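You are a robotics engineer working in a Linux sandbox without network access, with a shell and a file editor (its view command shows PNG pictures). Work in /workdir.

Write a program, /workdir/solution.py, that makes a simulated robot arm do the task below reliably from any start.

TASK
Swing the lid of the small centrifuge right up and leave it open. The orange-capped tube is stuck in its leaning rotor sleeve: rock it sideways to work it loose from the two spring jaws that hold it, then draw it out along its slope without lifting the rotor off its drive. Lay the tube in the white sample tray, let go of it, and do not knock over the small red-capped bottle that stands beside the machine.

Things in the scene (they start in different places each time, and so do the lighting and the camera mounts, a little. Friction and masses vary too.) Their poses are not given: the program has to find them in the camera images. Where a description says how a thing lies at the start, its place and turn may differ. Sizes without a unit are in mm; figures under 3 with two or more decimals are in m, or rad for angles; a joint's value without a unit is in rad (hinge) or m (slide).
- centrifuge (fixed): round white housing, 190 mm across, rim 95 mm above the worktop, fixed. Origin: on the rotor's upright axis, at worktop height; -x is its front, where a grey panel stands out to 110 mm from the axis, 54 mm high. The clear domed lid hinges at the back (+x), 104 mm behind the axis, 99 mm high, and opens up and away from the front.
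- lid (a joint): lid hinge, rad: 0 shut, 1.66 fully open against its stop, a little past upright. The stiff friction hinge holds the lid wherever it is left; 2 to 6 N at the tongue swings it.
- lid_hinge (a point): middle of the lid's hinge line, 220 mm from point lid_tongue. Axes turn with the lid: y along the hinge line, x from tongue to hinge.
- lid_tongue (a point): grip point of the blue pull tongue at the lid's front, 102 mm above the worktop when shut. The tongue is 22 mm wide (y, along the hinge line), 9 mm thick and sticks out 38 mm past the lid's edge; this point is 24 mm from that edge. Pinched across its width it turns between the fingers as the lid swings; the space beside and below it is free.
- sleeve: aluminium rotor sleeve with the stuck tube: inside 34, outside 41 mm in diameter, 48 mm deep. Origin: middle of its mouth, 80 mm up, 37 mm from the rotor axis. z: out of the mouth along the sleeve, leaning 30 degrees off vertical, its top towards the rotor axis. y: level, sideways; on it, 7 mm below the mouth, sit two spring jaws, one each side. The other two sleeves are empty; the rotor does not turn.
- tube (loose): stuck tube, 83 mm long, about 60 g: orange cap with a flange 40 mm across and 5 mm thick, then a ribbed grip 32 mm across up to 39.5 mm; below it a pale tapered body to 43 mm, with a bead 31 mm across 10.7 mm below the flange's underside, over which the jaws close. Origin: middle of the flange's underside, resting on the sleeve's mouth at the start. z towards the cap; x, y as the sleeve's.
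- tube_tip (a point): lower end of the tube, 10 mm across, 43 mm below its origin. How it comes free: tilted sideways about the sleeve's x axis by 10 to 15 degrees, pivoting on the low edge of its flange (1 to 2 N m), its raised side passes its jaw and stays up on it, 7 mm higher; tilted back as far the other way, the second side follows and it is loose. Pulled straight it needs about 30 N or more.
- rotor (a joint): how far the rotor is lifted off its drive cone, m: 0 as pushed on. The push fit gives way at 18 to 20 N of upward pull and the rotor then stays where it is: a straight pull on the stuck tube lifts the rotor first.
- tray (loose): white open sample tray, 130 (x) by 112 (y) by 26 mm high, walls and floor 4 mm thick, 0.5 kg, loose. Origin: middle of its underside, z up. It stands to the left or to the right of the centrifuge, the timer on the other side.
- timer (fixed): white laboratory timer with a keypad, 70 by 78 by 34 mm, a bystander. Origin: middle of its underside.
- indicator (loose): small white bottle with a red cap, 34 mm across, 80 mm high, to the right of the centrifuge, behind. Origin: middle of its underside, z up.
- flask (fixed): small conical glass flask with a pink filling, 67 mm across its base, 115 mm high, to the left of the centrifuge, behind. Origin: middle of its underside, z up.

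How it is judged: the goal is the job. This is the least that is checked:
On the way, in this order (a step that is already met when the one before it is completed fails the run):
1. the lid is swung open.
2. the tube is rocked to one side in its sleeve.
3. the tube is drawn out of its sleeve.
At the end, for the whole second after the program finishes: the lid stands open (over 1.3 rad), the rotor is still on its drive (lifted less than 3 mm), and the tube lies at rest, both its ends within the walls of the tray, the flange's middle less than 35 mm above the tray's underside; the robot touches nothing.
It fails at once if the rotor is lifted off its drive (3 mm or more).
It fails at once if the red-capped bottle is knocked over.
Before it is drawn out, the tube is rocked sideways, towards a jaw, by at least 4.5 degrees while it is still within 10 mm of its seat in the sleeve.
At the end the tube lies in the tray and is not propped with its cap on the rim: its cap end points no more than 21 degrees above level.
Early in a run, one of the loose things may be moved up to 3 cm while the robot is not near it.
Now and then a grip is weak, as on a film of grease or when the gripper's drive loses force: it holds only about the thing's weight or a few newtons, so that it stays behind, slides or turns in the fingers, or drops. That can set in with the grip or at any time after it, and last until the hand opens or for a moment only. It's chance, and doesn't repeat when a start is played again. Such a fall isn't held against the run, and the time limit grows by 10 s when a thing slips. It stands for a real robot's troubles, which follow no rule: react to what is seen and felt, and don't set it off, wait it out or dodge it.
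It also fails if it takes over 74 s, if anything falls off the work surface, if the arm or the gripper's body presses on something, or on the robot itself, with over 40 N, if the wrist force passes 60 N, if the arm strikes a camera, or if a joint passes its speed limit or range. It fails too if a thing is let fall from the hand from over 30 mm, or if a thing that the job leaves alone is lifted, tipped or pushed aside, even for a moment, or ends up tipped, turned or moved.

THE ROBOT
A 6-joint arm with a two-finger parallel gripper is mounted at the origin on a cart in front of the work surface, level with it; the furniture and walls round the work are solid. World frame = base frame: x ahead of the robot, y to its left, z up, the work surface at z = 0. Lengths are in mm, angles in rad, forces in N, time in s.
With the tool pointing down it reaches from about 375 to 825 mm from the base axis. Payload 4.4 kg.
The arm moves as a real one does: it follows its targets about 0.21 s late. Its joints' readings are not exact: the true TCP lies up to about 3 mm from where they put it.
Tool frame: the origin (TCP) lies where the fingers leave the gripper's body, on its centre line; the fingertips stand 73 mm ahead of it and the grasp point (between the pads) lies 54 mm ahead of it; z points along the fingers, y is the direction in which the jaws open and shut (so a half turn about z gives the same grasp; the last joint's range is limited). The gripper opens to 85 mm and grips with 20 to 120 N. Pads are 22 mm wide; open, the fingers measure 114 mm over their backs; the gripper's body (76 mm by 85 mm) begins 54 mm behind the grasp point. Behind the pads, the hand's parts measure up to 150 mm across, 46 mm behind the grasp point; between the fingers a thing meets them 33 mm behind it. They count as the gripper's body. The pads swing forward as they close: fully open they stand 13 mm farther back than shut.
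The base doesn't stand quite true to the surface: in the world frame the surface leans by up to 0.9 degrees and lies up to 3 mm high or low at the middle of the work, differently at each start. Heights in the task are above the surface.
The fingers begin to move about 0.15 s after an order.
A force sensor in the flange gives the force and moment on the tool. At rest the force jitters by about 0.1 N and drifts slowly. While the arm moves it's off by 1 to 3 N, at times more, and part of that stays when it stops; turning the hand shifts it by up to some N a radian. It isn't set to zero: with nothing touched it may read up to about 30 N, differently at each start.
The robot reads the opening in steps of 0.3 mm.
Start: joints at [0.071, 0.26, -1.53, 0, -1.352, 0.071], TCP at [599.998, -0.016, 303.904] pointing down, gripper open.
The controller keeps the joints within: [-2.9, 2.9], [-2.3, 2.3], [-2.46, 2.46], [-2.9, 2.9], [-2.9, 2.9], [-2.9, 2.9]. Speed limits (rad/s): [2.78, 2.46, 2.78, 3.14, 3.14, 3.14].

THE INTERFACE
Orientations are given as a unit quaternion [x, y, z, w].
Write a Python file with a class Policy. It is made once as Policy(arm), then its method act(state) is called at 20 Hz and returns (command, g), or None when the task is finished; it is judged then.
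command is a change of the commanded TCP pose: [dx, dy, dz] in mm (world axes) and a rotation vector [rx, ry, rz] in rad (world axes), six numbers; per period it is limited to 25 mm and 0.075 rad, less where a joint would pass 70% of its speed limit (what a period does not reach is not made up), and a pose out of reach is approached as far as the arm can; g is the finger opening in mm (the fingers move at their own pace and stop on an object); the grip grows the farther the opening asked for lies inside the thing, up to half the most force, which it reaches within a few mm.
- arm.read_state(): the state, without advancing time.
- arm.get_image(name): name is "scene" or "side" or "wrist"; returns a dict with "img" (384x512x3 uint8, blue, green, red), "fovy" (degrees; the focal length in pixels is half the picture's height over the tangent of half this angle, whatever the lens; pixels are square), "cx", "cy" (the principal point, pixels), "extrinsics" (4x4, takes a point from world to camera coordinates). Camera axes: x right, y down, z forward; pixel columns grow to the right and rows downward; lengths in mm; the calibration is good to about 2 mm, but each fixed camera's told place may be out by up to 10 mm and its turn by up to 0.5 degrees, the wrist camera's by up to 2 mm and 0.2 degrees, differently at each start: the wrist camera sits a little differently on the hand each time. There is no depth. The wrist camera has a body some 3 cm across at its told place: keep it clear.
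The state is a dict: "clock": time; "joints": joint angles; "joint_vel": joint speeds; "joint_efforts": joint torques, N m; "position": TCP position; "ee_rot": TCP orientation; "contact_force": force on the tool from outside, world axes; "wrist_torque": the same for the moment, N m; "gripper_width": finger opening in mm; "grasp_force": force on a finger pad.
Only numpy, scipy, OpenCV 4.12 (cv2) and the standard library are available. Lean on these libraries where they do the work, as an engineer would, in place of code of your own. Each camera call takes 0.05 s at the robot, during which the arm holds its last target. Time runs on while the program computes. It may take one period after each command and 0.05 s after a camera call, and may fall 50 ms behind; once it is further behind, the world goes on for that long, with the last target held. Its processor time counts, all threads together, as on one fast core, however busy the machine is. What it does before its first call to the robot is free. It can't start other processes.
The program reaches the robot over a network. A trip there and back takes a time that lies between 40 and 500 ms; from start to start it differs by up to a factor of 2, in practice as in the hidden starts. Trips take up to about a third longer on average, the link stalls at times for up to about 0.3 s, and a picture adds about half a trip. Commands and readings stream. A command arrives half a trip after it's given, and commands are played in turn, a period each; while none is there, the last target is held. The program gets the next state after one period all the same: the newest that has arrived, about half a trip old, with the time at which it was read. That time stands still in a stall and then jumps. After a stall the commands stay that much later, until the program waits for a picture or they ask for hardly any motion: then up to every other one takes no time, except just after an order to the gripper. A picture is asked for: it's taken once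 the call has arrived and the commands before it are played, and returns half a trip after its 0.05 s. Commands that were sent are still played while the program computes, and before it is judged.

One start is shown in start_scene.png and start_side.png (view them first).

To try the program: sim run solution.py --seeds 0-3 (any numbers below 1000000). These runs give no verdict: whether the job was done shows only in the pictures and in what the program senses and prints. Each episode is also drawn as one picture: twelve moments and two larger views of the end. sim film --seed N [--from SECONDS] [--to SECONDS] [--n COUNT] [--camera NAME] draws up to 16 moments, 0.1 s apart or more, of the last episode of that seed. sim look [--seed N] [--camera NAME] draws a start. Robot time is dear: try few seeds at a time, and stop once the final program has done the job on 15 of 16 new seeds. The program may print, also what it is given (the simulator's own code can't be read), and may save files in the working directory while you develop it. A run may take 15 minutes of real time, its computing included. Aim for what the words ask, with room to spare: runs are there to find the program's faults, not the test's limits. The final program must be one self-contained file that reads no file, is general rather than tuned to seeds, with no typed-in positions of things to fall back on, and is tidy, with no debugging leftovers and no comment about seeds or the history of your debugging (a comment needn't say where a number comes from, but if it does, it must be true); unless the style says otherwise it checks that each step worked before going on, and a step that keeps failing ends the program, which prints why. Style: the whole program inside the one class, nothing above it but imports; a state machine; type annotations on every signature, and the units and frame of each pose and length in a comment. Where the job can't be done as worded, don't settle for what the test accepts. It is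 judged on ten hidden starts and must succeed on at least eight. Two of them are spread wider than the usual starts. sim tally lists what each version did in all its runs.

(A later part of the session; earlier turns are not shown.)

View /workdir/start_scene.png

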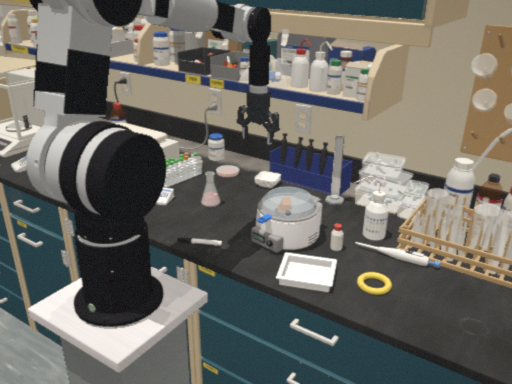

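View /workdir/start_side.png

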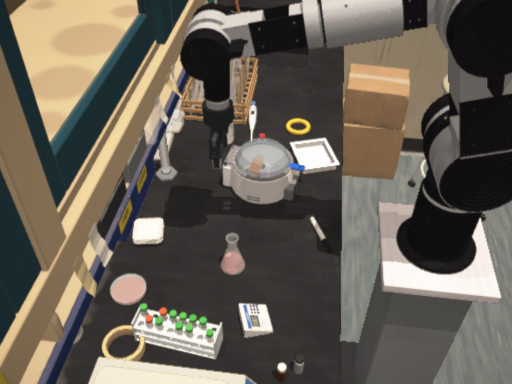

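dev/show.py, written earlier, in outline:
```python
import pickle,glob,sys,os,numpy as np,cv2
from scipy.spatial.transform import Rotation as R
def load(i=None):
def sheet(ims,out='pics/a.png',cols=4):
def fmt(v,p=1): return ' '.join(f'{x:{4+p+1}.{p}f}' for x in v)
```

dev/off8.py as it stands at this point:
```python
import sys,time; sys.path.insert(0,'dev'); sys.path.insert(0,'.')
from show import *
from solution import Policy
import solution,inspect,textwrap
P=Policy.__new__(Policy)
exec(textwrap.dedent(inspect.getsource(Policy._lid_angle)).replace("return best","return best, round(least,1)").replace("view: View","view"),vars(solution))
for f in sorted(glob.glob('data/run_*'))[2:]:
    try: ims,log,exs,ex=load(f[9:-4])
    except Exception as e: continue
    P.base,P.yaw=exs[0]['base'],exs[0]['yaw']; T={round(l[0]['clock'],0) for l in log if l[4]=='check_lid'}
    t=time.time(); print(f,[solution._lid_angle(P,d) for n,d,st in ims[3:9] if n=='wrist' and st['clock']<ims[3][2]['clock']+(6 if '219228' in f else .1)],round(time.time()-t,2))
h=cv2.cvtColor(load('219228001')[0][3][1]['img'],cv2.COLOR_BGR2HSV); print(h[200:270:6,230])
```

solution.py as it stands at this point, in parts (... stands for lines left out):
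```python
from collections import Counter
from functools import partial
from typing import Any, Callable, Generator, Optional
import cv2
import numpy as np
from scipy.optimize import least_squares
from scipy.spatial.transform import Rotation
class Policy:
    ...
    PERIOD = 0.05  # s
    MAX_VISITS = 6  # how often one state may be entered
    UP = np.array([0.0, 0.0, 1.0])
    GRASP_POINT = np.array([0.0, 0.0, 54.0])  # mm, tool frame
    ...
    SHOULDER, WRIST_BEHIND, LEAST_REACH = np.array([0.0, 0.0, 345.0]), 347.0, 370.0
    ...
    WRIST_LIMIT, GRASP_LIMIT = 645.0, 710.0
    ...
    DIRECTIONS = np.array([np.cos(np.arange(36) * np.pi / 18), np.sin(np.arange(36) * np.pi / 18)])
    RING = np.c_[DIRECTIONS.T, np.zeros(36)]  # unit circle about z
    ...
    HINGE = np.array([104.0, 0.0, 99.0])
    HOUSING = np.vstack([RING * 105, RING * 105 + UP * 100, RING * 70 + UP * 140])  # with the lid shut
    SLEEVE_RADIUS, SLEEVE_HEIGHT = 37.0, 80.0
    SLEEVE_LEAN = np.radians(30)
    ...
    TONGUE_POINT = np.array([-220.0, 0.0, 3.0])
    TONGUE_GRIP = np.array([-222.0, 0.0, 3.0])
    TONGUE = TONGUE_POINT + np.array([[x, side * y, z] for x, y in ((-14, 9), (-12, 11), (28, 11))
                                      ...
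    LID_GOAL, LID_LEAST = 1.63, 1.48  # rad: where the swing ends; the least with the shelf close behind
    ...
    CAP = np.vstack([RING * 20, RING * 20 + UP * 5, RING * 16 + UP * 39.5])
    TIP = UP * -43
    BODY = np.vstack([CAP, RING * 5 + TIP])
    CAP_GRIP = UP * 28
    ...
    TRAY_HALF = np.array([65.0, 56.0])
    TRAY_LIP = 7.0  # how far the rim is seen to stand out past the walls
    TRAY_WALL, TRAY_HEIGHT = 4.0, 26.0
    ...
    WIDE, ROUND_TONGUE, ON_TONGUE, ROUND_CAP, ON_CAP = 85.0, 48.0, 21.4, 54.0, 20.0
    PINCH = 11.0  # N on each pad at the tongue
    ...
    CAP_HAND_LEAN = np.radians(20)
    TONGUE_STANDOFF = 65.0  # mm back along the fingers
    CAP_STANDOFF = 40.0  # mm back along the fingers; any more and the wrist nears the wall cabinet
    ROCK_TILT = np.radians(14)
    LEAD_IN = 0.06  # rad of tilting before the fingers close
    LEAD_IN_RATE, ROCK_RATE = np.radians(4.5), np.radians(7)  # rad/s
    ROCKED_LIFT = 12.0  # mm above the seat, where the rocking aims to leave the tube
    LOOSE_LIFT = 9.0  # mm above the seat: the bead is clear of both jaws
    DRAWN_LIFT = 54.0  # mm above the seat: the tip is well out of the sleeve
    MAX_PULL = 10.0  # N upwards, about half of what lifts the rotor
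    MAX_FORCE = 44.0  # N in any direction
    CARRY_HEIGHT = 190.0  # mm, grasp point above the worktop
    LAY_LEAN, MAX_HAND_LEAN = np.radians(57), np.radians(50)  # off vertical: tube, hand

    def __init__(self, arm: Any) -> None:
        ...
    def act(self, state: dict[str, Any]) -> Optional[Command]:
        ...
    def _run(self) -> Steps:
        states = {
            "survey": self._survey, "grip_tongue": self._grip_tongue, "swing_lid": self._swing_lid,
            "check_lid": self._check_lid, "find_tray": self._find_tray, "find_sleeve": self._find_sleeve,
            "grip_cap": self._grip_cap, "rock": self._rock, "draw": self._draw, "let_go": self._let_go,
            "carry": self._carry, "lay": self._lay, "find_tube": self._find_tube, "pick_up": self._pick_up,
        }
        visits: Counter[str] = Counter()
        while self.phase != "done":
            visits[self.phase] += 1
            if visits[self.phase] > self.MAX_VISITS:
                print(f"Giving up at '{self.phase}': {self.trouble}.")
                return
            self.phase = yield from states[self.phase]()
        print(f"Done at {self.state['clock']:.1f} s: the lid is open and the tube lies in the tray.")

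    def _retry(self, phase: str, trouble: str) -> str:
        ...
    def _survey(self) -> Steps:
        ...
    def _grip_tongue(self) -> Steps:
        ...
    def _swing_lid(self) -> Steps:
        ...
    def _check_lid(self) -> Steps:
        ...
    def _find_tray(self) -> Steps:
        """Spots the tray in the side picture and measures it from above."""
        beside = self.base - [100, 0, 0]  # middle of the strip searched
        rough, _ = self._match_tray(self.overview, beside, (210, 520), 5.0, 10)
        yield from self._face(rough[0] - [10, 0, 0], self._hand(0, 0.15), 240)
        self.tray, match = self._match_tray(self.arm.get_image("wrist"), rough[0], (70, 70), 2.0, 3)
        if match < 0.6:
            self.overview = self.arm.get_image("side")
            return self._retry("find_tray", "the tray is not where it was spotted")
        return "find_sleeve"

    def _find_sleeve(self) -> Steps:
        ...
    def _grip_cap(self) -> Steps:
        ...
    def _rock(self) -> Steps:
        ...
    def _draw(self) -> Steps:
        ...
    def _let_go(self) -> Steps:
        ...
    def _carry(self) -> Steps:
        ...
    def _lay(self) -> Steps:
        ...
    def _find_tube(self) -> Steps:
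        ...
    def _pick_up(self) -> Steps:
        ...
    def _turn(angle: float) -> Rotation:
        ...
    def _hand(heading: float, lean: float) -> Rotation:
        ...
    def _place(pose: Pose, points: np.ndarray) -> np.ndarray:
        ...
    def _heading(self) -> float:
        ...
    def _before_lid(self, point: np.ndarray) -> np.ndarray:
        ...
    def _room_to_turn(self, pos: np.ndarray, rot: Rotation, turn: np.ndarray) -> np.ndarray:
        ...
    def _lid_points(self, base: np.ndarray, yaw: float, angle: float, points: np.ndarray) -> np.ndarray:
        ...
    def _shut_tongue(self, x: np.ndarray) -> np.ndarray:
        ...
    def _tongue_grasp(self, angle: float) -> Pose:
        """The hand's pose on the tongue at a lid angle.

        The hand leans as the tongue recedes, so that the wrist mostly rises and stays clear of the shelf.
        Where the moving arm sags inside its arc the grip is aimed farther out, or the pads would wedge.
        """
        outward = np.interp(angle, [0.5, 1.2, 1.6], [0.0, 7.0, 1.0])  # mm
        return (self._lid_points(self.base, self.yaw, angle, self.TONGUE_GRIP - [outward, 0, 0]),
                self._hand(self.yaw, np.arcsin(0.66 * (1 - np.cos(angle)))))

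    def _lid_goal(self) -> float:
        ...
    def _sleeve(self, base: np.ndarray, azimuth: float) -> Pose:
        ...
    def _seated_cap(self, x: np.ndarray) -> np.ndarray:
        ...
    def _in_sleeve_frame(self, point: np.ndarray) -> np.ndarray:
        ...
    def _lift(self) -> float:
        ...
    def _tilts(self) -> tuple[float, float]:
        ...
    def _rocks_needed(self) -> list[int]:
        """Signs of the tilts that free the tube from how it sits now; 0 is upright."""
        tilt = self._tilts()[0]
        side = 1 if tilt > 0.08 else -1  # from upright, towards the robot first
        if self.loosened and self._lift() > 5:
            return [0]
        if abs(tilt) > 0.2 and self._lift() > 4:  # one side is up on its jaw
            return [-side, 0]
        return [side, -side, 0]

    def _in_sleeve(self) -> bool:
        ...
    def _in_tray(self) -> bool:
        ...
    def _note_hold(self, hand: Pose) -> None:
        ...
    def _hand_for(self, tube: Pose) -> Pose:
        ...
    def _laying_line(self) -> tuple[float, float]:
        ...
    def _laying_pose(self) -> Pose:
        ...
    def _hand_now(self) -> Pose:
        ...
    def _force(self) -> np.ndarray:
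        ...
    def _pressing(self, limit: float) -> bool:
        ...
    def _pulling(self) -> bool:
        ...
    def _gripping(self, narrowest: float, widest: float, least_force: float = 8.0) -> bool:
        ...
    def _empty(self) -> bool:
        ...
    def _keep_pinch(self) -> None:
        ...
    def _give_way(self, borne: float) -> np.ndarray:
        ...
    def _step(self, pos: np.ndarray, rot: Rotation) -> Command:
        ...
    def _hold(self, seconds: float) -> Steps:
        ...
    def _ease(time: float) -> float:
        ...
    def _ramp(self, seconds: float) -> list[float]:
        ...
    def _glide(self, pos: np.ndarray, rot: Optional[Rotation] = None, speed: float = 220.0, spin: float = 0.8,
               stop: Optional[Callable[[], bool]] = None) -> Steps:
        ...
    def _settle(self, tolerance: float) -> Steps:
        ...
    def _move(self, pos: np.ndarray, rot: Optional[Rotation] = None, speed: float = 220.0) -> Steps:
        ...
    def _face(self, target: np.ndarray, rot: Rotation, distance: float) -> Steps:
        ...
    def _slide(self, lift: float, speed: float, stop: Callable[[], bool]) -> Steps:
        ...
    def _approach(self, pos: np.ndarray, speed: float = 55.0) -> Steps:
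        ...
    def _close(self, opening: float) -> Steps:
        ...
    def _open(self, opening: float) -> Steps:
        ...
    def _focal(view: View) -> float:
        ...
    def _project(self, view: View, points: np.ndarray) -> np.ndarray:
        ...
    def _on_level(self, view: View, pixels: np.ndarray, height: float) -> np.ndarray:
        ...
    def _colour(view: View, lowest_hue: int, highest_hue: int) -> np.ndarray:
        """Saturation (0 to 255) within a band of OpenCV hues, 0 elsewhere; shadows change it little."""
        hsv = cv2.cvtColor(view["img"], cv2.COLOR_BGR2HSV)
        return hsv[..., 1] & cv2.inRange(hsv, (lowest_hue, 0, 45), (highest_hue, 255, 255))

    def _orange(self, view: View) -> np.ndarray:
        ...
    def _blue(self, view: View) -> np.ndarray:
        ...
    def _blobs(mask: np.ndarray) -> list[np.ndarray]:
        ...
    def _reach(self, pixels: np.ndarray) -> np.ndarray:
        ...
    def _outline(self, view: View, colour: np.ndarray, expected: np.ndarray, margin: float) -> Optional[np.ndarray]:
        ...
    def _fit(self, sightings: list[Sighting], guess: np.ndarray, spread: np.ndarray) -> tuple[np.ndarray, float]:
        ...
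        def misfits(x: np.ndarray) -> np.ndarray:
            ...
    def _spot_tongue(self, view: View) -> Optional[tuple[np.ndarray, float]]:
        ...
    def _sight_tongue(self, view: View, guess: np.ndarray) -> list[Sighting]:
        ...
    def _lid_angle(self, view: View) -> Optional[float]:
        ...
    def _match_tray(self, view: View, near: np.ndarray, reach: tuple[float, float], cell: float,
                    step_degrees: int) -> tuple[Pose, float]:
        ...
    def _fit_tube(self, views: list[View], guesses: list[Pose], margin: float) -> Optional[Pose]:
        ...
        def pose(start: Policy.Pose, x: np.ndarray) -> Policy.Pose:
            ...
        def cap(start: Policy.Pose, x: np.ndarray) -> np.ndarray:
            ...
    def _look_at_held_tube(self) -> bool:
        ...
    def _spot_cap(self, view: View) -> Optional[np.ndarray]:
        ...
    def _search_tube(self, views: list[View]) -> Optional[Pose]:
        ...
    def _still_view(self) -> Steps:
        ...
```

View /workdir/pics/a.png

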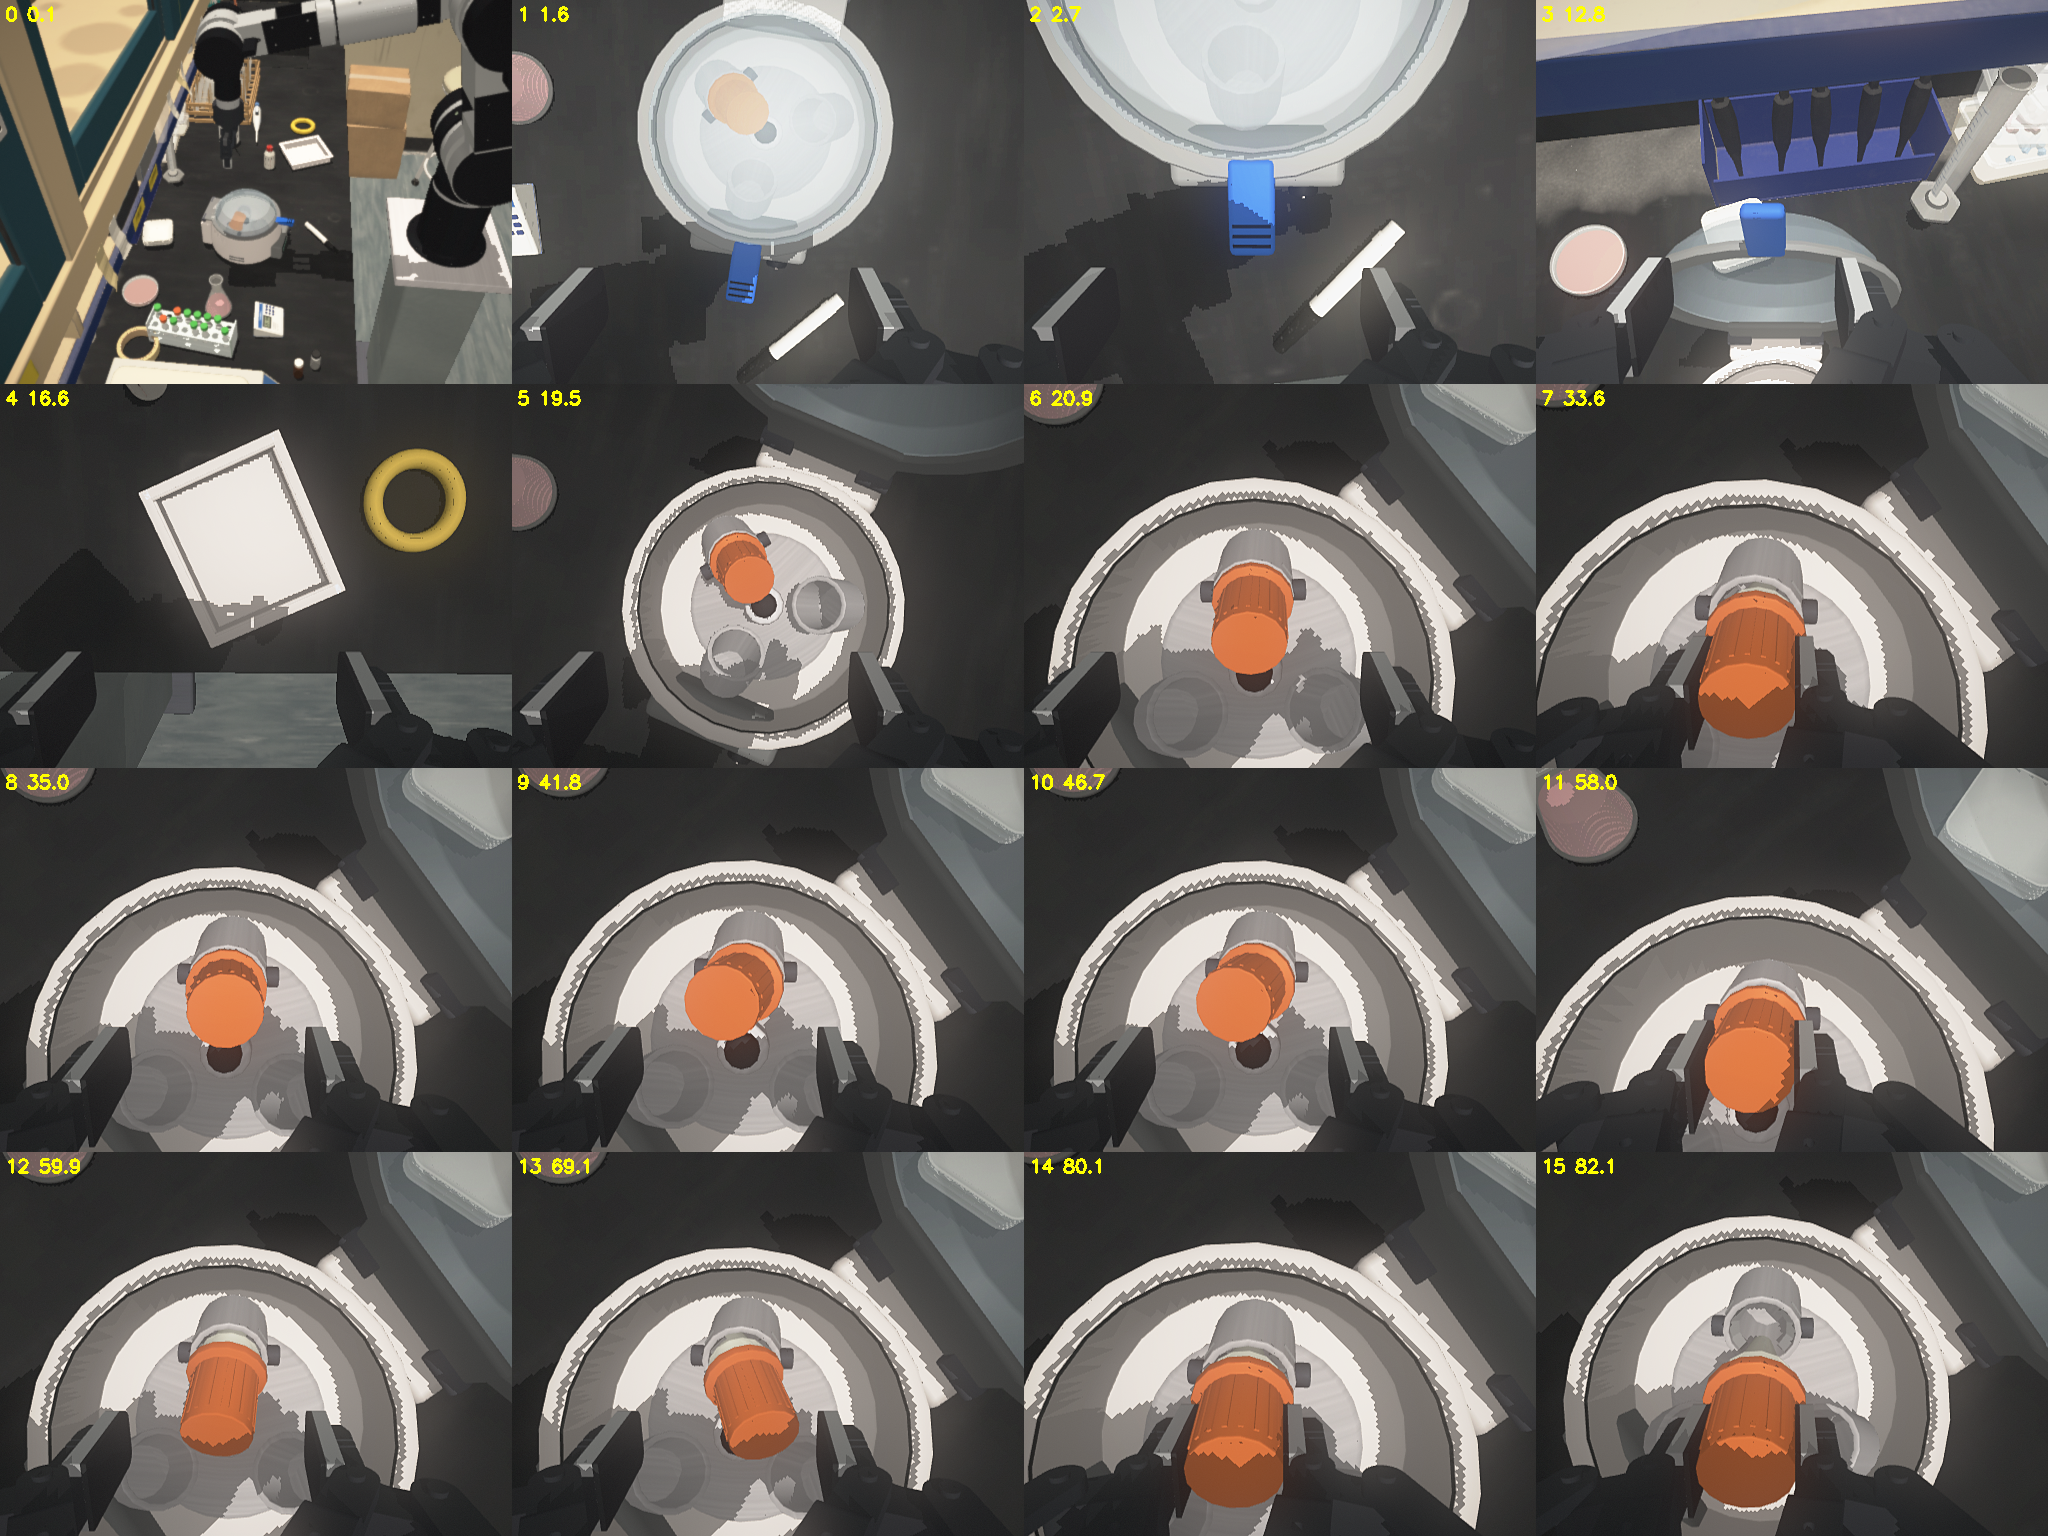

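```bash
cd /workdir && python3 - <<'E'
import sys; sys.path.insert(0,'dev'); sys.path.insert(0,'.')
from show import *
from kin import *
np.set_printoptions(precision=3)
ims,log,_,ex=load('219955327')
for l in [l for l in log if 5.6<l[0]['clock']<12.4][::4]:
    st=l[0]; qc,_=ik(l[1],R.from_quat(l[2]),st['joints'])
    print(f"{st['clock']:.2f}",qc,st['joints'],st['joint_efforts'].round(0))
E
cat dev/kin.py
```

```text
5.62 [-0.070  0.025 -2.114 -0.000 -1.002 -0.056] [-0.070  0.024 -2.114 -0.000 -1.002 -0.056] [-19.000  -4.000   5.000  -7.000   6.000  -1.000]
5.82 [-0.070  0.025 -2.114  0.000 -1.002 -0.056] [-0.070  0.024 -2.114 -0.000 -1.002 -0.056] [-19.000  -1.000   4.000  -7.000   6.000  -1.000]
6.03 [-0.070  0.022 -2.113  0.000 -1.006 -0.056] [-0.070  0.024 -2.114 -0.000 -1.002 -0.056] [-19.000   2.000   4.000  -7.000   6.000  -1.000]
6.21 [-0.070  0.015 -2.110  0.000 -1.016 -0.056] [-0.070  0.024 -2.114 -0.000 -1.002 -0.056] [-19.000  -8.000   7.000  -7.000   4.000  -1.000]
6.42 [-0.070  0.005 -2.106  0.000 -1.030 -0.056] [-0.070  0.024 -2.114 -0.000 -1.002 -0.056] [-18.000 -62.000  19.000  -7.000  -7.000  -1.000]
6.62 [-0.070 -0.008 -2.100  0.000 -1.047 -0.056] [-0.070  0.020 -2.114 -0.000 -1.006 -0.056] [-18.000 -77.000  39.000  -7.000 -16.000  -1.000]
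6.83 [-0.070 -0.023 -2.091  0.000 -1.067 -0.056] [-0.070  0.008 -2.111 -0.000 -1.020 -0.056] [-18.000 -65.000  44.000  -6.000 -16.000  -1.000]
7.02 [-0.070 -0.040 -2.082  0.001 -1.087 -0.056] [-0.070 -0.005 -2.106 -0.001 -1.038 -0.056] [-18.000 -69.000  48.000  -6.000 -15.000  -1.000]
7.22 [-0.070 -0.057 -2.070  0.001 -1.107 -0.056] [-0.070 -0.020 -2.098 -0.001 -1.059 -0.056] [-18.000 -70.000  52.000  -5.000 -13.000  -1.000]
7.41 [-0.070 -0.075 -2.056  0.002 -1.126 -0.057] [-0.070 -0.035 -2.089 -0.001 -1.079 -0.056] [-18.000 -69.000  57.000  -5.000 -11.000  -1.000]
7.62 [-0.070 -0.091 -2.041  0.003 -1.141 -0.057] [-0.070 -0.054 -2.077 -0.001 -1.103 -0.056] [-18.000 -68.000  61.000  -4.000  -9.000  -1.000]
7.82 [-0.070 -0.107 -2.024  0.004 -1.152 -0.057] [-0.070 -0.070 -2.065 -0.000 -1.122 -0.056] [-18.000 -73.000  71.000  -2.000  -7.000  -1.000]
8.03 [-0.070 -0.123 -2.008  0.006 -1.158 -0.058] [-0.070 -0.091 -2.044 -0.000 -1.143 -0.057] [-18.000 -59.000  66.000   2.000  -1.000  -1.000]
8.22 [-0.070 -0.137 -1.992  0.008 -1.158 -0.058] [-0.070 -0.108 -2.027  0.001 -1.152 -0.058] [-18.000 -62.000  70.000   2.000  -2.000  -1.000]
8.43 [-0.070 -0.149 -1.976  0.010 -1.151 -0.059] [-0.070 -0.122 -2.011  0.002 -1.156 -0.058] [-17.000 -63.000  68.000   3.000  -4.000  -1.000]
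8.62 [-0.070 -0.159 -1.961  0.012 -1.137 -0.060] [-0.070 -0.137 -1.994  0.004 -1.156 -0.058] [-16.000 -61.000  66.000   3.000  -1.000  -1.000]
8.82 [-0.070 -0.167 -1.948  0.015 -1.115 -0.061] [-0.070 -0.148 -1.978  0.005 -1.154 -0.059] [-16.000 -63.000  67.000   4.000   6.000  -1.000]
9.03 [-0.070 -0.173 -1.938  0.018 -1.085 -0.062] [-0.070 -0.159 -1.962  0.008 -1.137 -0.060] [-16.000 -61.000  69.000   7.000   9.000  -1.000]
9.22 [-0.070 -0.177 -1.930  0.022 -1.047 -0.063] [-0.070 -0.168 -1.948  0.011 -1.112 -0.061] [-16.000 -58.000  67.000   7.000   7.000  -1.000]
9.42 [-0.071 -0.179 -1.927  0.025 -1.003 -0.066] [-0.070 -0.173 -1.939  0.013 -1.083 -0.062] [-17.000 -60.000  68.000   8.000   8.000  -1.000]
9.62 [-0.071 -0.179 -1.927  0.030 -0.951 -0.068] [-0.070 -0.176 -1.932  0.017 -1.044 -0.064] [-18.000 -60.000  68.000   8.000   9.000  -1.000]
9.82 [-0.071 -0.176 -1.931  0.035 -0.892 -0.072] [-0.071 -0.178 -1.929  0.020 -1.001 -0.066] [-16.000 -60.000  68.000   8.000   9.000  -1.000]
10.03 [-0.072 -0.172 -1.939  0.040 -0.830 -0.076] [-0.071 -0.178 -1.929  0.026 -0.946 -0.069] [-16.000 -45.000  59.000   7.000  10.000  -1.000]
10.21 [-0.072 -0.168 -1.949  0.046 -0.767 -0.080] [-0.072 -0.178 -1.929  0.031 -0.893 -0.072] [-16.000 -20.000  33.000   6.000  11.000  -1.000]
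10.43 [-0.072 -0.162 -1.961  0.053 -0.706 -0.086] [-0.072 -0.178 -1.932  0.037 -0.827 -0.077] [-17.000  10.000  16.000   6.000  12.000  -1.000]
10.62 [-0.072 -0.157 -1.972  0.060 -0.648 -0.092] [-0.072 -0.175 -1.941  0.043 -0.766 -0.081] [-18.000   8.000  14.000   6.000  11.000  -1.000]
10.82 [-0.072 -0.151 -1.983  0.067 -0.597 -0.099] [-0.072 -0.169 -1.953  0.050 -0.703 -0.087] [-18.000   8.000  12.000   6.000  10.000  -1.000]
11.03 [-0.072 -0.146 -1.992  0.074 -0.555 -0.105] [-0.072 -0.164 -1.964  0.057 -0.646 -0.093] [-19.000   9.000  11.000   7.000  10.000  -1.000]
11.22 [-0.072 -0.142 -1.998  0.079 -0.525 -0.110] [-0.072 -0.158 -1.974  0.064 -0.596 -0.100] [-19.000   8.000  11.000   7.000   9.000  -1.000]
11.43 [-0.072 -0.140 -2.001  0.083 -0.510 -0.114] [-0.072 -0.153 -1.982  0.070 -0.556 -0.106] [-20.000   7.000  11.000   7.000   9.000  -1.000]
11.62 [-0.072 -0.139 -2.002  0.083 -0.508 -0.114] [-0.072 -0.150 -1.988  0.076 -0.529 -0.111] [-17.000   6.000  11.000   6.000   9.000  -1.000]
11.82 [-0.072 -0.139 -2.002  0.083 -0.508 -0.114] [-0.072 -0.148 -1.991  0.079 -0.514 -0.113] [-18.000   7.000  10.000   6.000   8.000  -1.000]
12.03 [-0.072 -0.139 -2.002  0.083 -0.508 -0.114] [-0.072 -0.146 -1.992  0.080 -0.508 -0.114] [-18.000  12.000   4.000   6.000   6.000  -1.000]
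12.16 [-0.072 -0.139 -2.002  0.083 -0.508 -0.114] [-0.072 -0.146 -1.992  0.080 -0.508 -0.114] [-18.000  13.000   4.000   6.000   6.000  -1.000]
import numpy as np
from scipy.spatial.transform import Rotation as R
from scipy.optimize import least_squares
def rot(a,t):
    M=np.eye(4);M[:3,:3]=R.from_euler(a,t).as_matrix();return M
def tr(*v):
    M=np.eye(4);M[:3,3]=v;return M
def fk(q): return rot('z',q[0])@tr(0,21.1,345.08)@rot('y',q[1])@tr(0,0,375.8)@rot('y',-q[2])@tr(0,0,514.16)@rot('z',q[3])@rot('y',-q[4])@tr(0,-63.8,292.59)@rot('z',q[5]+np.pi)
Q0=np.array([0.071,0.26,-1.53,0,-1.352,0.071])
def hand(psi,tau): return R.from_euler('ZY',[psi,-tau],degrees=True)*R.from_quat([1,0,0,0])
def ik(g,r,q0=Q0):
    p=g-r.apply([0,0,54])
    def f(q):
        T=fk(q); return np.r_[T[:3,3]-p,300*(R.from_matrix(T[:3,:3])*r.inv()).as_rotvec()]
    s=least_squares(f,q0); return s.x,np.abs(s.fun).max()
if __name__=='__main__':
    np.set_printoptions(precision=2,suppress=True)
    for x in (370,410,460):
        for y in (-150,0,100): print('tongue',x,y,ik(np.array([x,y,102.]),hand(0,0)))
    for x in (480,520,580):
      for y in (-150,0,100):
        for a in (20,45,75):
            r=hand(a,30); o=[]
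            for roll in (-15,0,15):
                for out in (0,70):
                    rr=r*R.from_euler('x',roll,degrees=True)
                    g=np.array([x+37*np.cos(np.radians(a)),y+37*np.sin(np.radians(a)),80])-rr.apply([0,0,28+out]); o.append(ik(g,rr)[0])
            o=np.array(o); print('tube',x,y,a,'j3',o[:,2].min().round(2),'j5',o[:,4].max().round(2),'j2',o[:,1].min().round(2))
    for x in (400,520):
      for y in (120,250,380):
        for s in (1,-1):
          for a in (45,70,90): print('tray',x,s*y,a,ik(np.array([x,s*y,45.]),hand(-s*a,55),np.array([s*.8,.5,-1.9,-s*1.,-1.3,0])))
```

```bash
cd /workdir && cat > dev/c4.py <<'E'
import sys; sys.path.insert(0,'dev'); sys.path.insert(0,'.')
from show import *
from solution import Policy
import time
np.set_printoptions(precision=1)
for id in ('219955149','219955320','219654985','219077629','217915651','218056037','217646607','217490832'):
    ims,log,exs,ex=load(id); P=Policy.__new__(Policy); P.__dict__.update(ex)
    ends=[a[0]['clock'] for a,b in zip(log,log[1:]) if a[4]=='let_go' and b[4]!='let_go']
    for t in ends:
        v=[d for n,d,st in ims if t-.1<st['clock']<t+.6][0]
        m,s=P._sleeve(P.base,P.azimuth)
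        print(id,t)
        for tilt,pitch in ((0,0),(.25,.25),(-.25,.25),(.25,-.25),(-.25,-.25),(0,.3),(0,-.3)):
            mf=[]; f=P._fit
            def g(*a):
                r=f(*a); mf.append(r[1]); return r
            P._fit=g; t0=time.process_time()
            tube=P._fit_tube([v],[(m+s.apply([0,0,4]),s*R.from_rotvec([tilt,pitch,0]))],60); del P._fit
            if tube is None: print('   none',mf); continue
            P.tube=tube; print('   ',(tilt,pitch),P._in_sleeve_frame(np.zeros(3)),np.degrees(P._tilts()),round(mf[0],2),round(time.process_time()-t0,3))
E
python3 dev/c4.py
```

```text
219955149 34.8083
    (0, 0) [-0.7  0.7  0.2] [ 3.0  0.7] 1.25 0.02
    (0.25, 0.25) [-0.7  0.7  0.3] [ 3.0  0.8] 1.25 0.021
    (-0.25, 0.25) [-0.5  0.6  1.0] [ 3.0  1.6] 1.24 0.025
    (0.25, -0.25) [-0.8  0.6 -0.3] [ 2.9 -0.0] 1.25 0.014
    (-0.25, -0.25) [-0.6  0.6  0.6] [ 2.9  1.2] 1.24 0.015
    (0, 0.3) [-0.6  0.6  0.6] [ 3.0  1.2] 1.24 0.017
    (0, -0.3) [-0.8  0.7 -0.1] [ 3.0  0.3] 1.25 0.017
219955149 41.6417
    (0, 0) [  5.4   0.6  16.9] [-3.6 17.3] 1.2 0.016
    (0.25, 0.25) [  5.5   0.6  17.2] [-3.6 17.4] 1.2 0.024
    (-0.25, 0.25) [  5.5   0.6  17.1] [-3.5 17.3] 1.2 0.016
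    (0.25, -0.25) [  5.5   0.6  17.0] [-3.6 17.3] 1.2 0.017
    (-0.25, -0.25) [  5.6   0.6  17.1] [-3.5 17.3] 1.2 0.018
    (0, 0.3) [  5.5   0.6  17.0] [-3.6 17.3] 1.2 0.015
    (0, -0.3) [  5.4   0.6  16.9] [-3.6 17.3] 1.2 0.017
219955149 46.4833
    (0, 0) [  5.2   0.4  16.1] [-3.8 14.7] 1.3 0.036
    (0.25, 0.25) [  5.3   0.4  16.3] [-3.8 14.8] 1.3 0.021
    (-0.25, 0.25) [  5.2   0.4  16.1] [-3.9 14.7] 1.31 0.019
    (0.25, -0.25) [  5.0   0.4  15.6] [-4.0 14.4] 1.3 0.026
    (-0.25, -0.25) [  5.3   0.4  16.2] [-3.9 14.7] 1.3 0.021
    (0, 0.3) [  5.2   0.4  16.2] [-3.8 14.8] 1.3 0.012
    (0, -0.3) [  5.2   0.4  16.2] [-3.8 14.7] 1.3 0.021
219955149 59.6583
    (0, 0) [-2.3  0.3  5.0] [ -4.4 -17.5] 0.21 0.012
    (0.25, 0.25) [-2.3  0.3  5.0] [ -4.4 -17.5] 0.22 0.02
    (-0.25, 0.25) [-2.4  0.3  5.0] [ -4.4 -17.4] 0.21 0.017
    (0.25, -0.25) [-2.3  0.3  4.9] [ -4.5 -17.5] 0.22 0.013
    (-0.25, -0.25) [-2.3  0.3  5.0] [ -4.5 -17.7] 0.22 0.01
    (0, 0.3) [-2.4  0.3  5.0] [ -4.4 -17.3] 0.21 0.025
    (0, -0.3) [-2.3  0.3  4.9] [ -4.4 -17.6] 0.21 0.014
219955149 68.9
    (0, 0) [-3.8 -1.2  4.8] [ 16.7 -12.4] 0.2 0.018
    (0.25, 0.25) [-3.8 -1.2  4.9] [ 16.6 -12.1] 0.22 0.021
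    (-0.25, 0.25) [-3.9 -1.2  4.8] [ 16.7 -12.3] 0.2 0.022
    (0.25, -0.25) [-3.6 -1.0  4.7] [ 17.2 -13.7] 0.23 0.012
    (-0.25, -0.25) [-3.6 -1.0  4.8] [ 17.2 -13.6] 0.24 0.017
    (0, 0.3) [-3.9 -1.2  4.8] [ 16.6 -12.1] 0.22 0.019
    (0, -0.3) [-3.6 -1.0  4.8] [ 17.1 -13.6] 0.24 0.017
219955320 34.1083
    (0, 0) [-1.3 -1.1  7.9] [ 17.9 -14.4] 0.23 0.016
    (0.25, 0.25) [-1.4 -1.1  8.0] [ 17.8 -13.9] 0.23 0.013
    (-0.25, 0.25) [-1.4 -1.1  7.9] [ 17.9 -14.1] 0.24 0.013
    (0.25, -0.25) [-1.3 -1.1  7.9] [ 17.9 -14.4] 0.23 0.014
    (-0.25, -0.25) [-1.4 -1.1  8.0] [ 17.8 -13.8] 0.22 0.017
    (0, 0.3) [-1.4 -1.1  7.9] [ 17.8 -13.9] 0.24 0.015
    (0, -0.3) [-1.3 -1.1  8.0] [ 17.9 -14.3] 0.22 0.016
219654985 25.1333
    (0, 0) [-0.1  0.5  0.4] [ 0.2  1.2] 0.32 0.029
    (0.25, 0.25) [-0.1  0.5  0.4] [ 0.2  1.2] 0.32 0.022
    (-0.25, 0.25) [-0.0  0.4  0.6] [ 0.3  1.4] 0.32 0.028
    (0.25, -0.25) [-0.1  0.5  0.3] [ 0.2  1.1] 0.32 0.02
    (-0.25, -0.25) [-0.1  0.5  0.4] [ 0.2  1.2] 0.32 0.016
    (0, 0.3) [-0.0  0.4  0.5] [ 0.2  1.3] 0.32 0.019
    (0, -0.3) [-0.1  0.5  0.3] [ 0.2  1.1] 0.32 0.015
219654985 32.425
    (0, 0) [-0.0  0.5  0.6] [ 0.4  1.4] 0.27 0.01
    (0.25, 0.25) [-0.0  0.5  0.6] [ 0.4  1.4] 0.27 0.008
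    (-0.25, 0.25) [-0.0  0.5  0.6] [ 0.4  1.5] 0.27 0.014
    (0.25, -0.25) [-0.0  0.5  0.5] [ 0.4  1.3] 0.27 0.018
    (-0.25, -0.25) [-0.0  0.5  0.5] [ 0.4  1.4] 0.27 0.018
    (0, 0.3) [-0.0  0.5  0.6] [ 0.4  1.5] 0.27 0.016
    (0, -0.3) [-0.0  0.5  0.5] [ 0.4  1.3] 0.27 0.019
219077629 27.65
    (0, 0) [-1.9  1.9  7.3] [-16.6  -4.8] 0.35 0.01
    (0.25, 0.25) [-1.8  2.0  7.6] [-16.2  -3.9] 0.36 0.014
    (-0.25, 0.25) [-1.8  2.0  7.5] [-16.3  -4.2] 0.36 0.014
    (0.25, -0.25) [-1.9  1.9  7.3] [-16.6  -4.8] 0.34 0.017
    (-0.25, -0.25) [-1.9  1.9  7.3] [-16.7  -4.8] 0.34 0.012
    (0, 0.3) [-1.8  2.0  7.6] [-16.2  -3.9] 0.36 0.014
    (0, -0.3) [-1.9  1.9  7.3] [-16.7  -4.8] 0.34 0.017
218056037 24.8083
    (0, 0) [ 0.7  0.0  1.7] [ 0.4  1.5] 0.18 0.013
    (0.25, 0.25) [ 0.7  0.0  1.7] [ 0.4  1.5] 0.19 0.017
    (-0.25, 0.25) [ 0.7  0.0  1.8] [ 0.4  1.6] 0.18 0.02
    (0.25, -0.25) [ 0.6  0.0  1.5] [ 0.4  1.4] 0.19 0.015
    (-0.25, -0.25) [ 0.7  0.0  1.6] [ 0.4  1.5] 0.18 0.017
    (0, 0.3) [ 0.7  0.0  1.7] [ 0.4  1.6] 0.18 0.017
    (0, -0.3) [ 0.7  0.0  1.6] [ 0.4  1.4] 0.19 0.017
218056037 41.2667
    (0, 0) [-0.3 -0.1  7.8] [ -3.6 -19.5] 0.24 0.016
    (0.25, 0.25) [-0.3 -0.1  7.8] [ -3.6 -19.4] 0.23 0.016
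    (-0.25, 0.25) [-0.3 -0.0  7.8] [ -3.5 -19.3] 0.23 0.014
    (0.25, -0.25) [-0.3 -0.1  7.7] [ -3.6 -19.6] 0.23 0.013
    (-0.25, -0.25) [-0.3 -0.0  7.8] [ -3.5 -19.4] 0.23 0.011
    (0, 0.3) [-0.3 -0.1  7.8] [ -3.5 -19.3] 0.23 0.016
    (0, -0.3) [-0.3 -0.1  7.8] [ -3.6 -19.5] 0.24 0.012
217646607 36.4083
    (0, 0) [-0.9  0.2  6.8] [ -3.7 -19.0] 0.2 0.016
    (0.25, 0.25) [-0.9  0.2  6.8] [ -3.7 -18.8] 0.21 0.015
    (-0.25, 0.25) [-0.9  0.2  6.7] [ -3.8 -19.1] 0.22 0.011
    (0.25, -0.25) [-0.9  0.2  6.8] [ -3.8 -19.0] 0.21 0.01
    (-0.25, -0.25) [-0.8  0.2  6.7] [ -3.8 -19.3] 0.22 0.009
    (0, 0.3) [-0.9  0.2  6.8] [ -3.7 -18.9] 0.21 0.011
    (0, -0.3) [-0.9  0.2  6.8] [ -3.7 -18.9] 0.2 0.009
217646607 42.3083
    (0, 0) [-1.1  0.3  6.5] [  3.4 -19.1] 0.21 0.012
    (0.25, 0.25) [-1.1  0.3  6.6] [  3.3 -18.9] 0.21 0.012
    (-0.25, 0.25) [-1.1  0.3  6.5] [  3.3 -18.9] 0.21 0.018
    (0.25, -0.25) [-1.1  0.3  6.6] [  3.3 -19.1] 0.21 0.014
    (-0.25, -0.25) [-1.1  0.3  6.5] [  3.3 -19.0] 0.21 0.016
    (0, 0.3) [-1.1  0.3  6.6] [  3.4 -19.0] 0.2 0.016
    (0, -0.3) [-1.1  0.3  6.5] [  3.4 -19.2] 0.21 0.013
217490832 28.325
    (0, 0) [-1.0 -1.8  8.6] [16.5 -4.3] 0.21 0.018
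    (0.25, 0.25) [-1.0 -1.8  8.5] [16.6 -4.4] 0.2 0.015
    (-0.25, 0.25) [-1.0 -1.7  8.5] [16.6 -4.4] 0.21 0.019
    (0.25, -0.25) [-1.1 -1.7  8.1] [16.8 -5.0] 0.2 0.015
    (-0.25, -0.25) [-1.1 -1.7  8.3] [16.7 -4.7] 0.19 0.016
    (0, 0.3) [-1.0 -1.8  8.7] [16.5 -4.2] 0.2 0.015
    (0, -0.3) [-1.1 -1.7  8.3] [16.7 -4.7] 0.19 0.01
217490832 35.0667
    (0, 0) [-2.2 -1.5  7.7] [ 16.7 -11.9] 0.18 0.015
    (0.25, 0.25) [-2.2 -1.5  7.6] [ 16.8 -12.2] 0.18 0.014
    (-0.25, 0.25) [-2.2 -1.5  7.8] [ 16.7 -11.7] 0.18 0.017
    (0.25, -0.25) [-2.2 -1.5  7.5] [ 16.9 -12.4] 0.19 0.01
    (-0.25, -0.25) [-2.2 -1.4  7.3] [ 17.1 -13.1] 0.18 0.015
    (0, 0.3) [-2.2 -1.5  7.6] [ 16.8 -12.1] 0.18 0.019
    (0, -0.3) [-2.2 -1.5  7.4] [ 16.9 -12.7] 0.19 0.015
```

```bash
cd /workdir && cat > dev/c5.py <<'E'
import sys; sys.path.insert(0,'dev'); sys.path.insert(0,'.')
from show import *
from solution import Policy
ims,log,exs,ex=load('219955149'); P=Policy.__new__(Policy); P.__dict__.update(ex)
rows=[]
for i in (6,8,9,11,15):
    d=ims[i][1]; im=d['img']; o=P._orange(d); hsv=cv2.cvtColor(im,cv2.COLOR_BGR2HSV)
    ch=(im.max(2)-im.min(2))*(o>0)
    c=lambda a:cv2.resize(a[150:380,150:330],None,fx=2,fy=2,interpolation=0)
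    rows.append(np.vstack([c(im),c(cv2.cvtColor(o,8)),c(cv2.cvtColor(ch.astype(np.uint8),8))]))
print(cv2.cvtColor(ims[8][1]['img'],cv2.COLOR_BGR2HSV)[270:305:3,224])
print(cv2.cvtColor(ims[15][1]['img'],cv2.COLOR_BGR2HSV)[290:360:6,230])
cv2.imwrite('pics/a.png',np.hstack(rows))
E
python3 dev/c5.py
```

View /workdir/pics/a.png

```text
[[  10  173  228]
 [  10  173  228]
 [  10  173  228]
 [   9  172  196]
 [   6   93   74]
 [   6   85   72]
 [   4   80   70]
 [   7   80   70]
 [   7   70   66]
 [   7   71   65]
 [   6   61   63]
 [   4   61   59]]
[[  11  179  224]
 [  10  181  220]
 [  10  180  195]
 [  10  176  138]
 [  10  172  138]
 [  10  173  136]
 [  10  171  136]
 [  10  169  136]
 [  10  169  133]
 [  10  166  134]
 [  10  169  131]
 [  15   26  213]]
```

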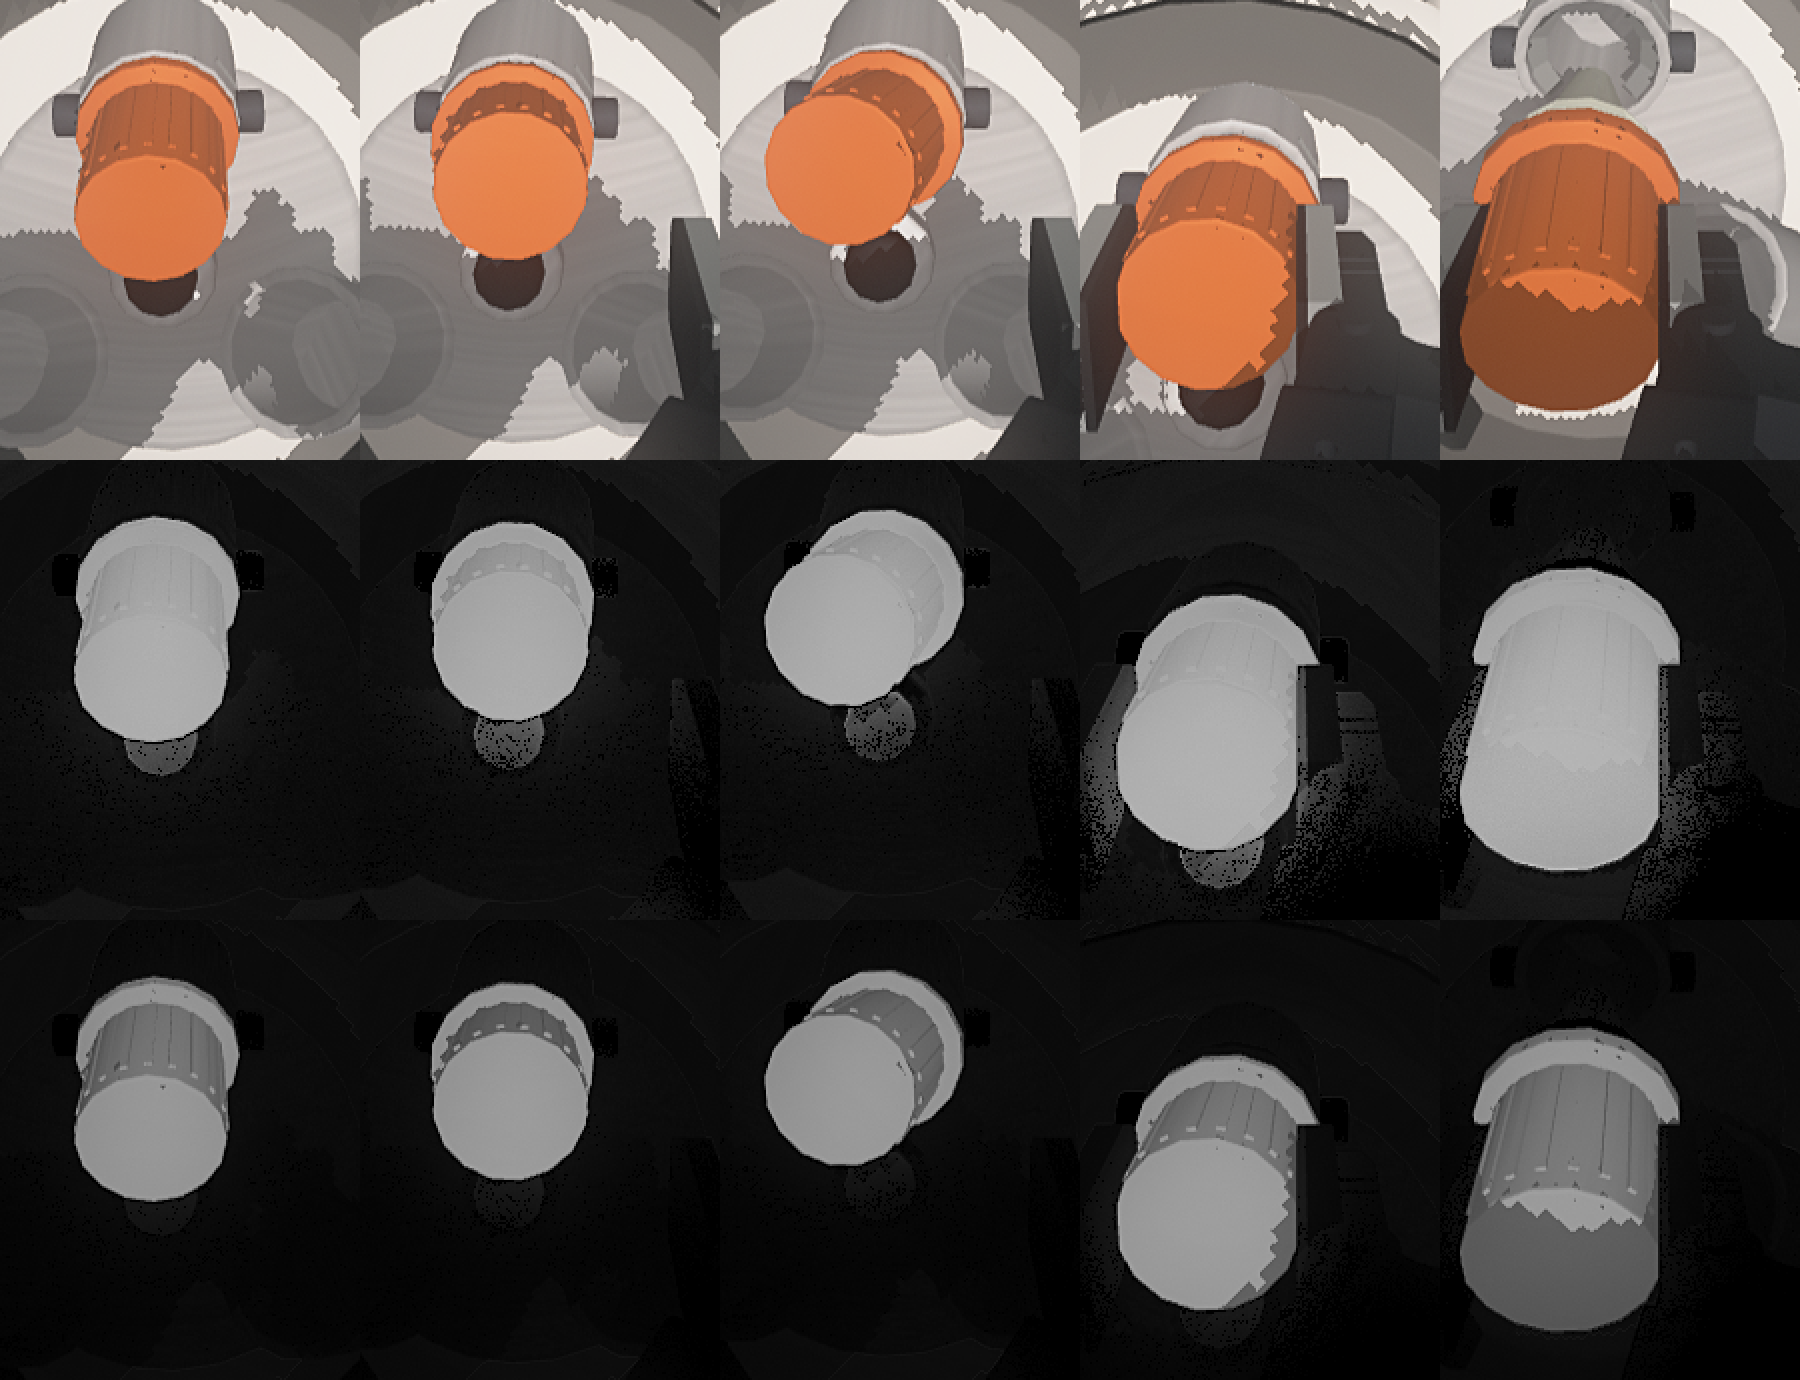

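```bash
cd /workdir && cp solution.py dev/prev.py && python3 - <<'E'
s=open('solution.py').read()
def r(a,b):
    global s
    assert s.count(a)==1,a
    s=s.replace(a,b)
r('''        """Saturation (0 to 255) within a band of OpenCV hues, 0 elsewhere; shadows change it little."""
        hsv = cv2.cvtColor(view["img"], cv2.COLOR_BGR2HSV)
        return hsv[..., 1] & cv2.inRange(hsv, (lowest_hue, 0, 45), (highest_hue, 255, 255))
''','''        """Saturation (0 to 255) within a band of OpenCV hues, 0 elsewhere.

        Shadows change it little. Very dark pixels count less, as the glow of a coloured thing tints them.
        """
        hsv = cv2.cvtColor(view["img"], cv2.COLOR_BGR2HSV)
        saturation = cv2.multiply(hsv[..., 1], np.minimum(hsv[..., 2], 125), scale=1 / 125)
        return saturation & cv2.inRange(hsv, (lowest_hue, 0, 45), (highest_hue, 255, 255))
''')
r("[0.0, 7.0, 1.0]","[0.0, 6.0, -1.0]")
r("LOOSE_LIFT = 9.0  # mm above the seat: the bead is clear of both jaws","LOOSE_LIFT = 6.5  # mm above the seat: the bead of the upright tube has passed both jaws")
r("if self.loosened and self._lift() > 5:","if self.loosened and self._lift() > 3:")
open('solution.py','w').write(s)
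E
cat > dev/c6.py <<'E'
import sys; sys.path.insert(0,'dev'); sys.path.insert(0,'.')
from show import *
import solution, prev
fs=sorted(glob.glob('data/run_*'),key=os.path.getmtime)[-24:]
for f in fs:
    ims,log,exs,ex=load(f[9:-4]); T=np.array([l[0]['clock'] for l in log])
    for name,M in (('old',prev),('new',solution)):
        P=M.Policy.__new__(M.Policy); P.__dict__.update(ex); out=[]; mf=[]
        fit=P._fit
        def g(*a):
            r=fit(*a); mf.append(r[1]); return r
        P._fit=g
        x=np.r_[P.base,P.yaw,P.azimuth]; sp=np.array([30,30,3,.5,2])
        hi,lo=ims[1][1],ims[2][1]
        s0=P._spot_tongue(ims[0][1]); s1=P._spot_tongue(hi)
        cap=P._outline(hi,P._orange(hi),P.base+P.RING*60+P.UP*100,0)
        r=P._fit([(hi,P._seated_cap,cap)]+P._sight_tongue(hi,x)+P._sight_tongue(lo,x),x,sp)
        out.append(f"{s0 is not None:d}{s1 is not None:d} {r[0][:3]} {r[1]:.2f} lid {P._lid_angle(ims[3][1]) or -1:.2f}")
        fsl=[]
        for n,d,st in ims:
            i=max(np.searchsorted(T,st['clock']-.12)-1,0); ph=log[i][4]
            if n!='wrist': continue
            if ph=='find_sleeve' and len(fsl)<2:
                g0=np.r_[P.base,P.azimuth]; fsl.append((d,P._seated_cap,P._outline(d,P._orange(d),P._seated_cap(g0),25)))
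                if len(fsl)==2: r=P._fit(fsl,g0,np.array([10,10,5,.3])); out.append(f"SL {r[0][:3]} {np.degrees(r[0][3]):.1f} {r[1]:.2f}")
            if ph in('rock','let_go'):
                m,s=P._sleeve(P.base,P.azimuth); t=P._fit_tube([d],[(m+s.apply([0,0,6]),s)],70)
                if t is None: out.append('none'); continue
                P.tube=t; out.append(f"{ph[0]} {P._lift():.1f} {np.degrees(P._tilts()).round()} {mf[-1]:.2f}")
            if ph=='find_tube': out.append('c' if P._spot_cap(d) is not None else '-')
        print(f[12:-4],name,' | '.join(out).replace('| c','c'))
E
python3 dev/c6.py
```

```text
Traceback (most recent call last):
  File "/workdir/dev/c6.py", line 25, in <module>
    if len(fsl)==2: r=P._fit(fsl,g0,np.array([10,10,5,.3])); out.append(f"SL {r[0][:3]} {np.degrees(r[0][3]):.1f} {r[1]:.2f}")
                      ~~~~~~^^^^^^^^^^^^^^^^^^^^^^^^^^^^^^^
  File "/workdir/dev/c6.py", line 11, in g
    r=fit(*a); mf.append(r[1]); return r
  File "/workdir/dev/prev.py", line 765, in _fit
    result = least_squares(misfits, guess, loss="soft_l1", x_scale=spread, max_nfev=25, ftol=1e-4)
  File "/workdir/dev/prev.py", line 761, in misfits
    gaps = np.concatenate([self._reach(self._project(view, model(x))) - outline
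                           ~~~~~~~~~~~~~~~~~~~~~~~~~~~~~~~~~~~~~~~~~~~^~~~~~~~~
TypeError: unsupported operand type(s) for -: 'float' and 'NoneType'
```

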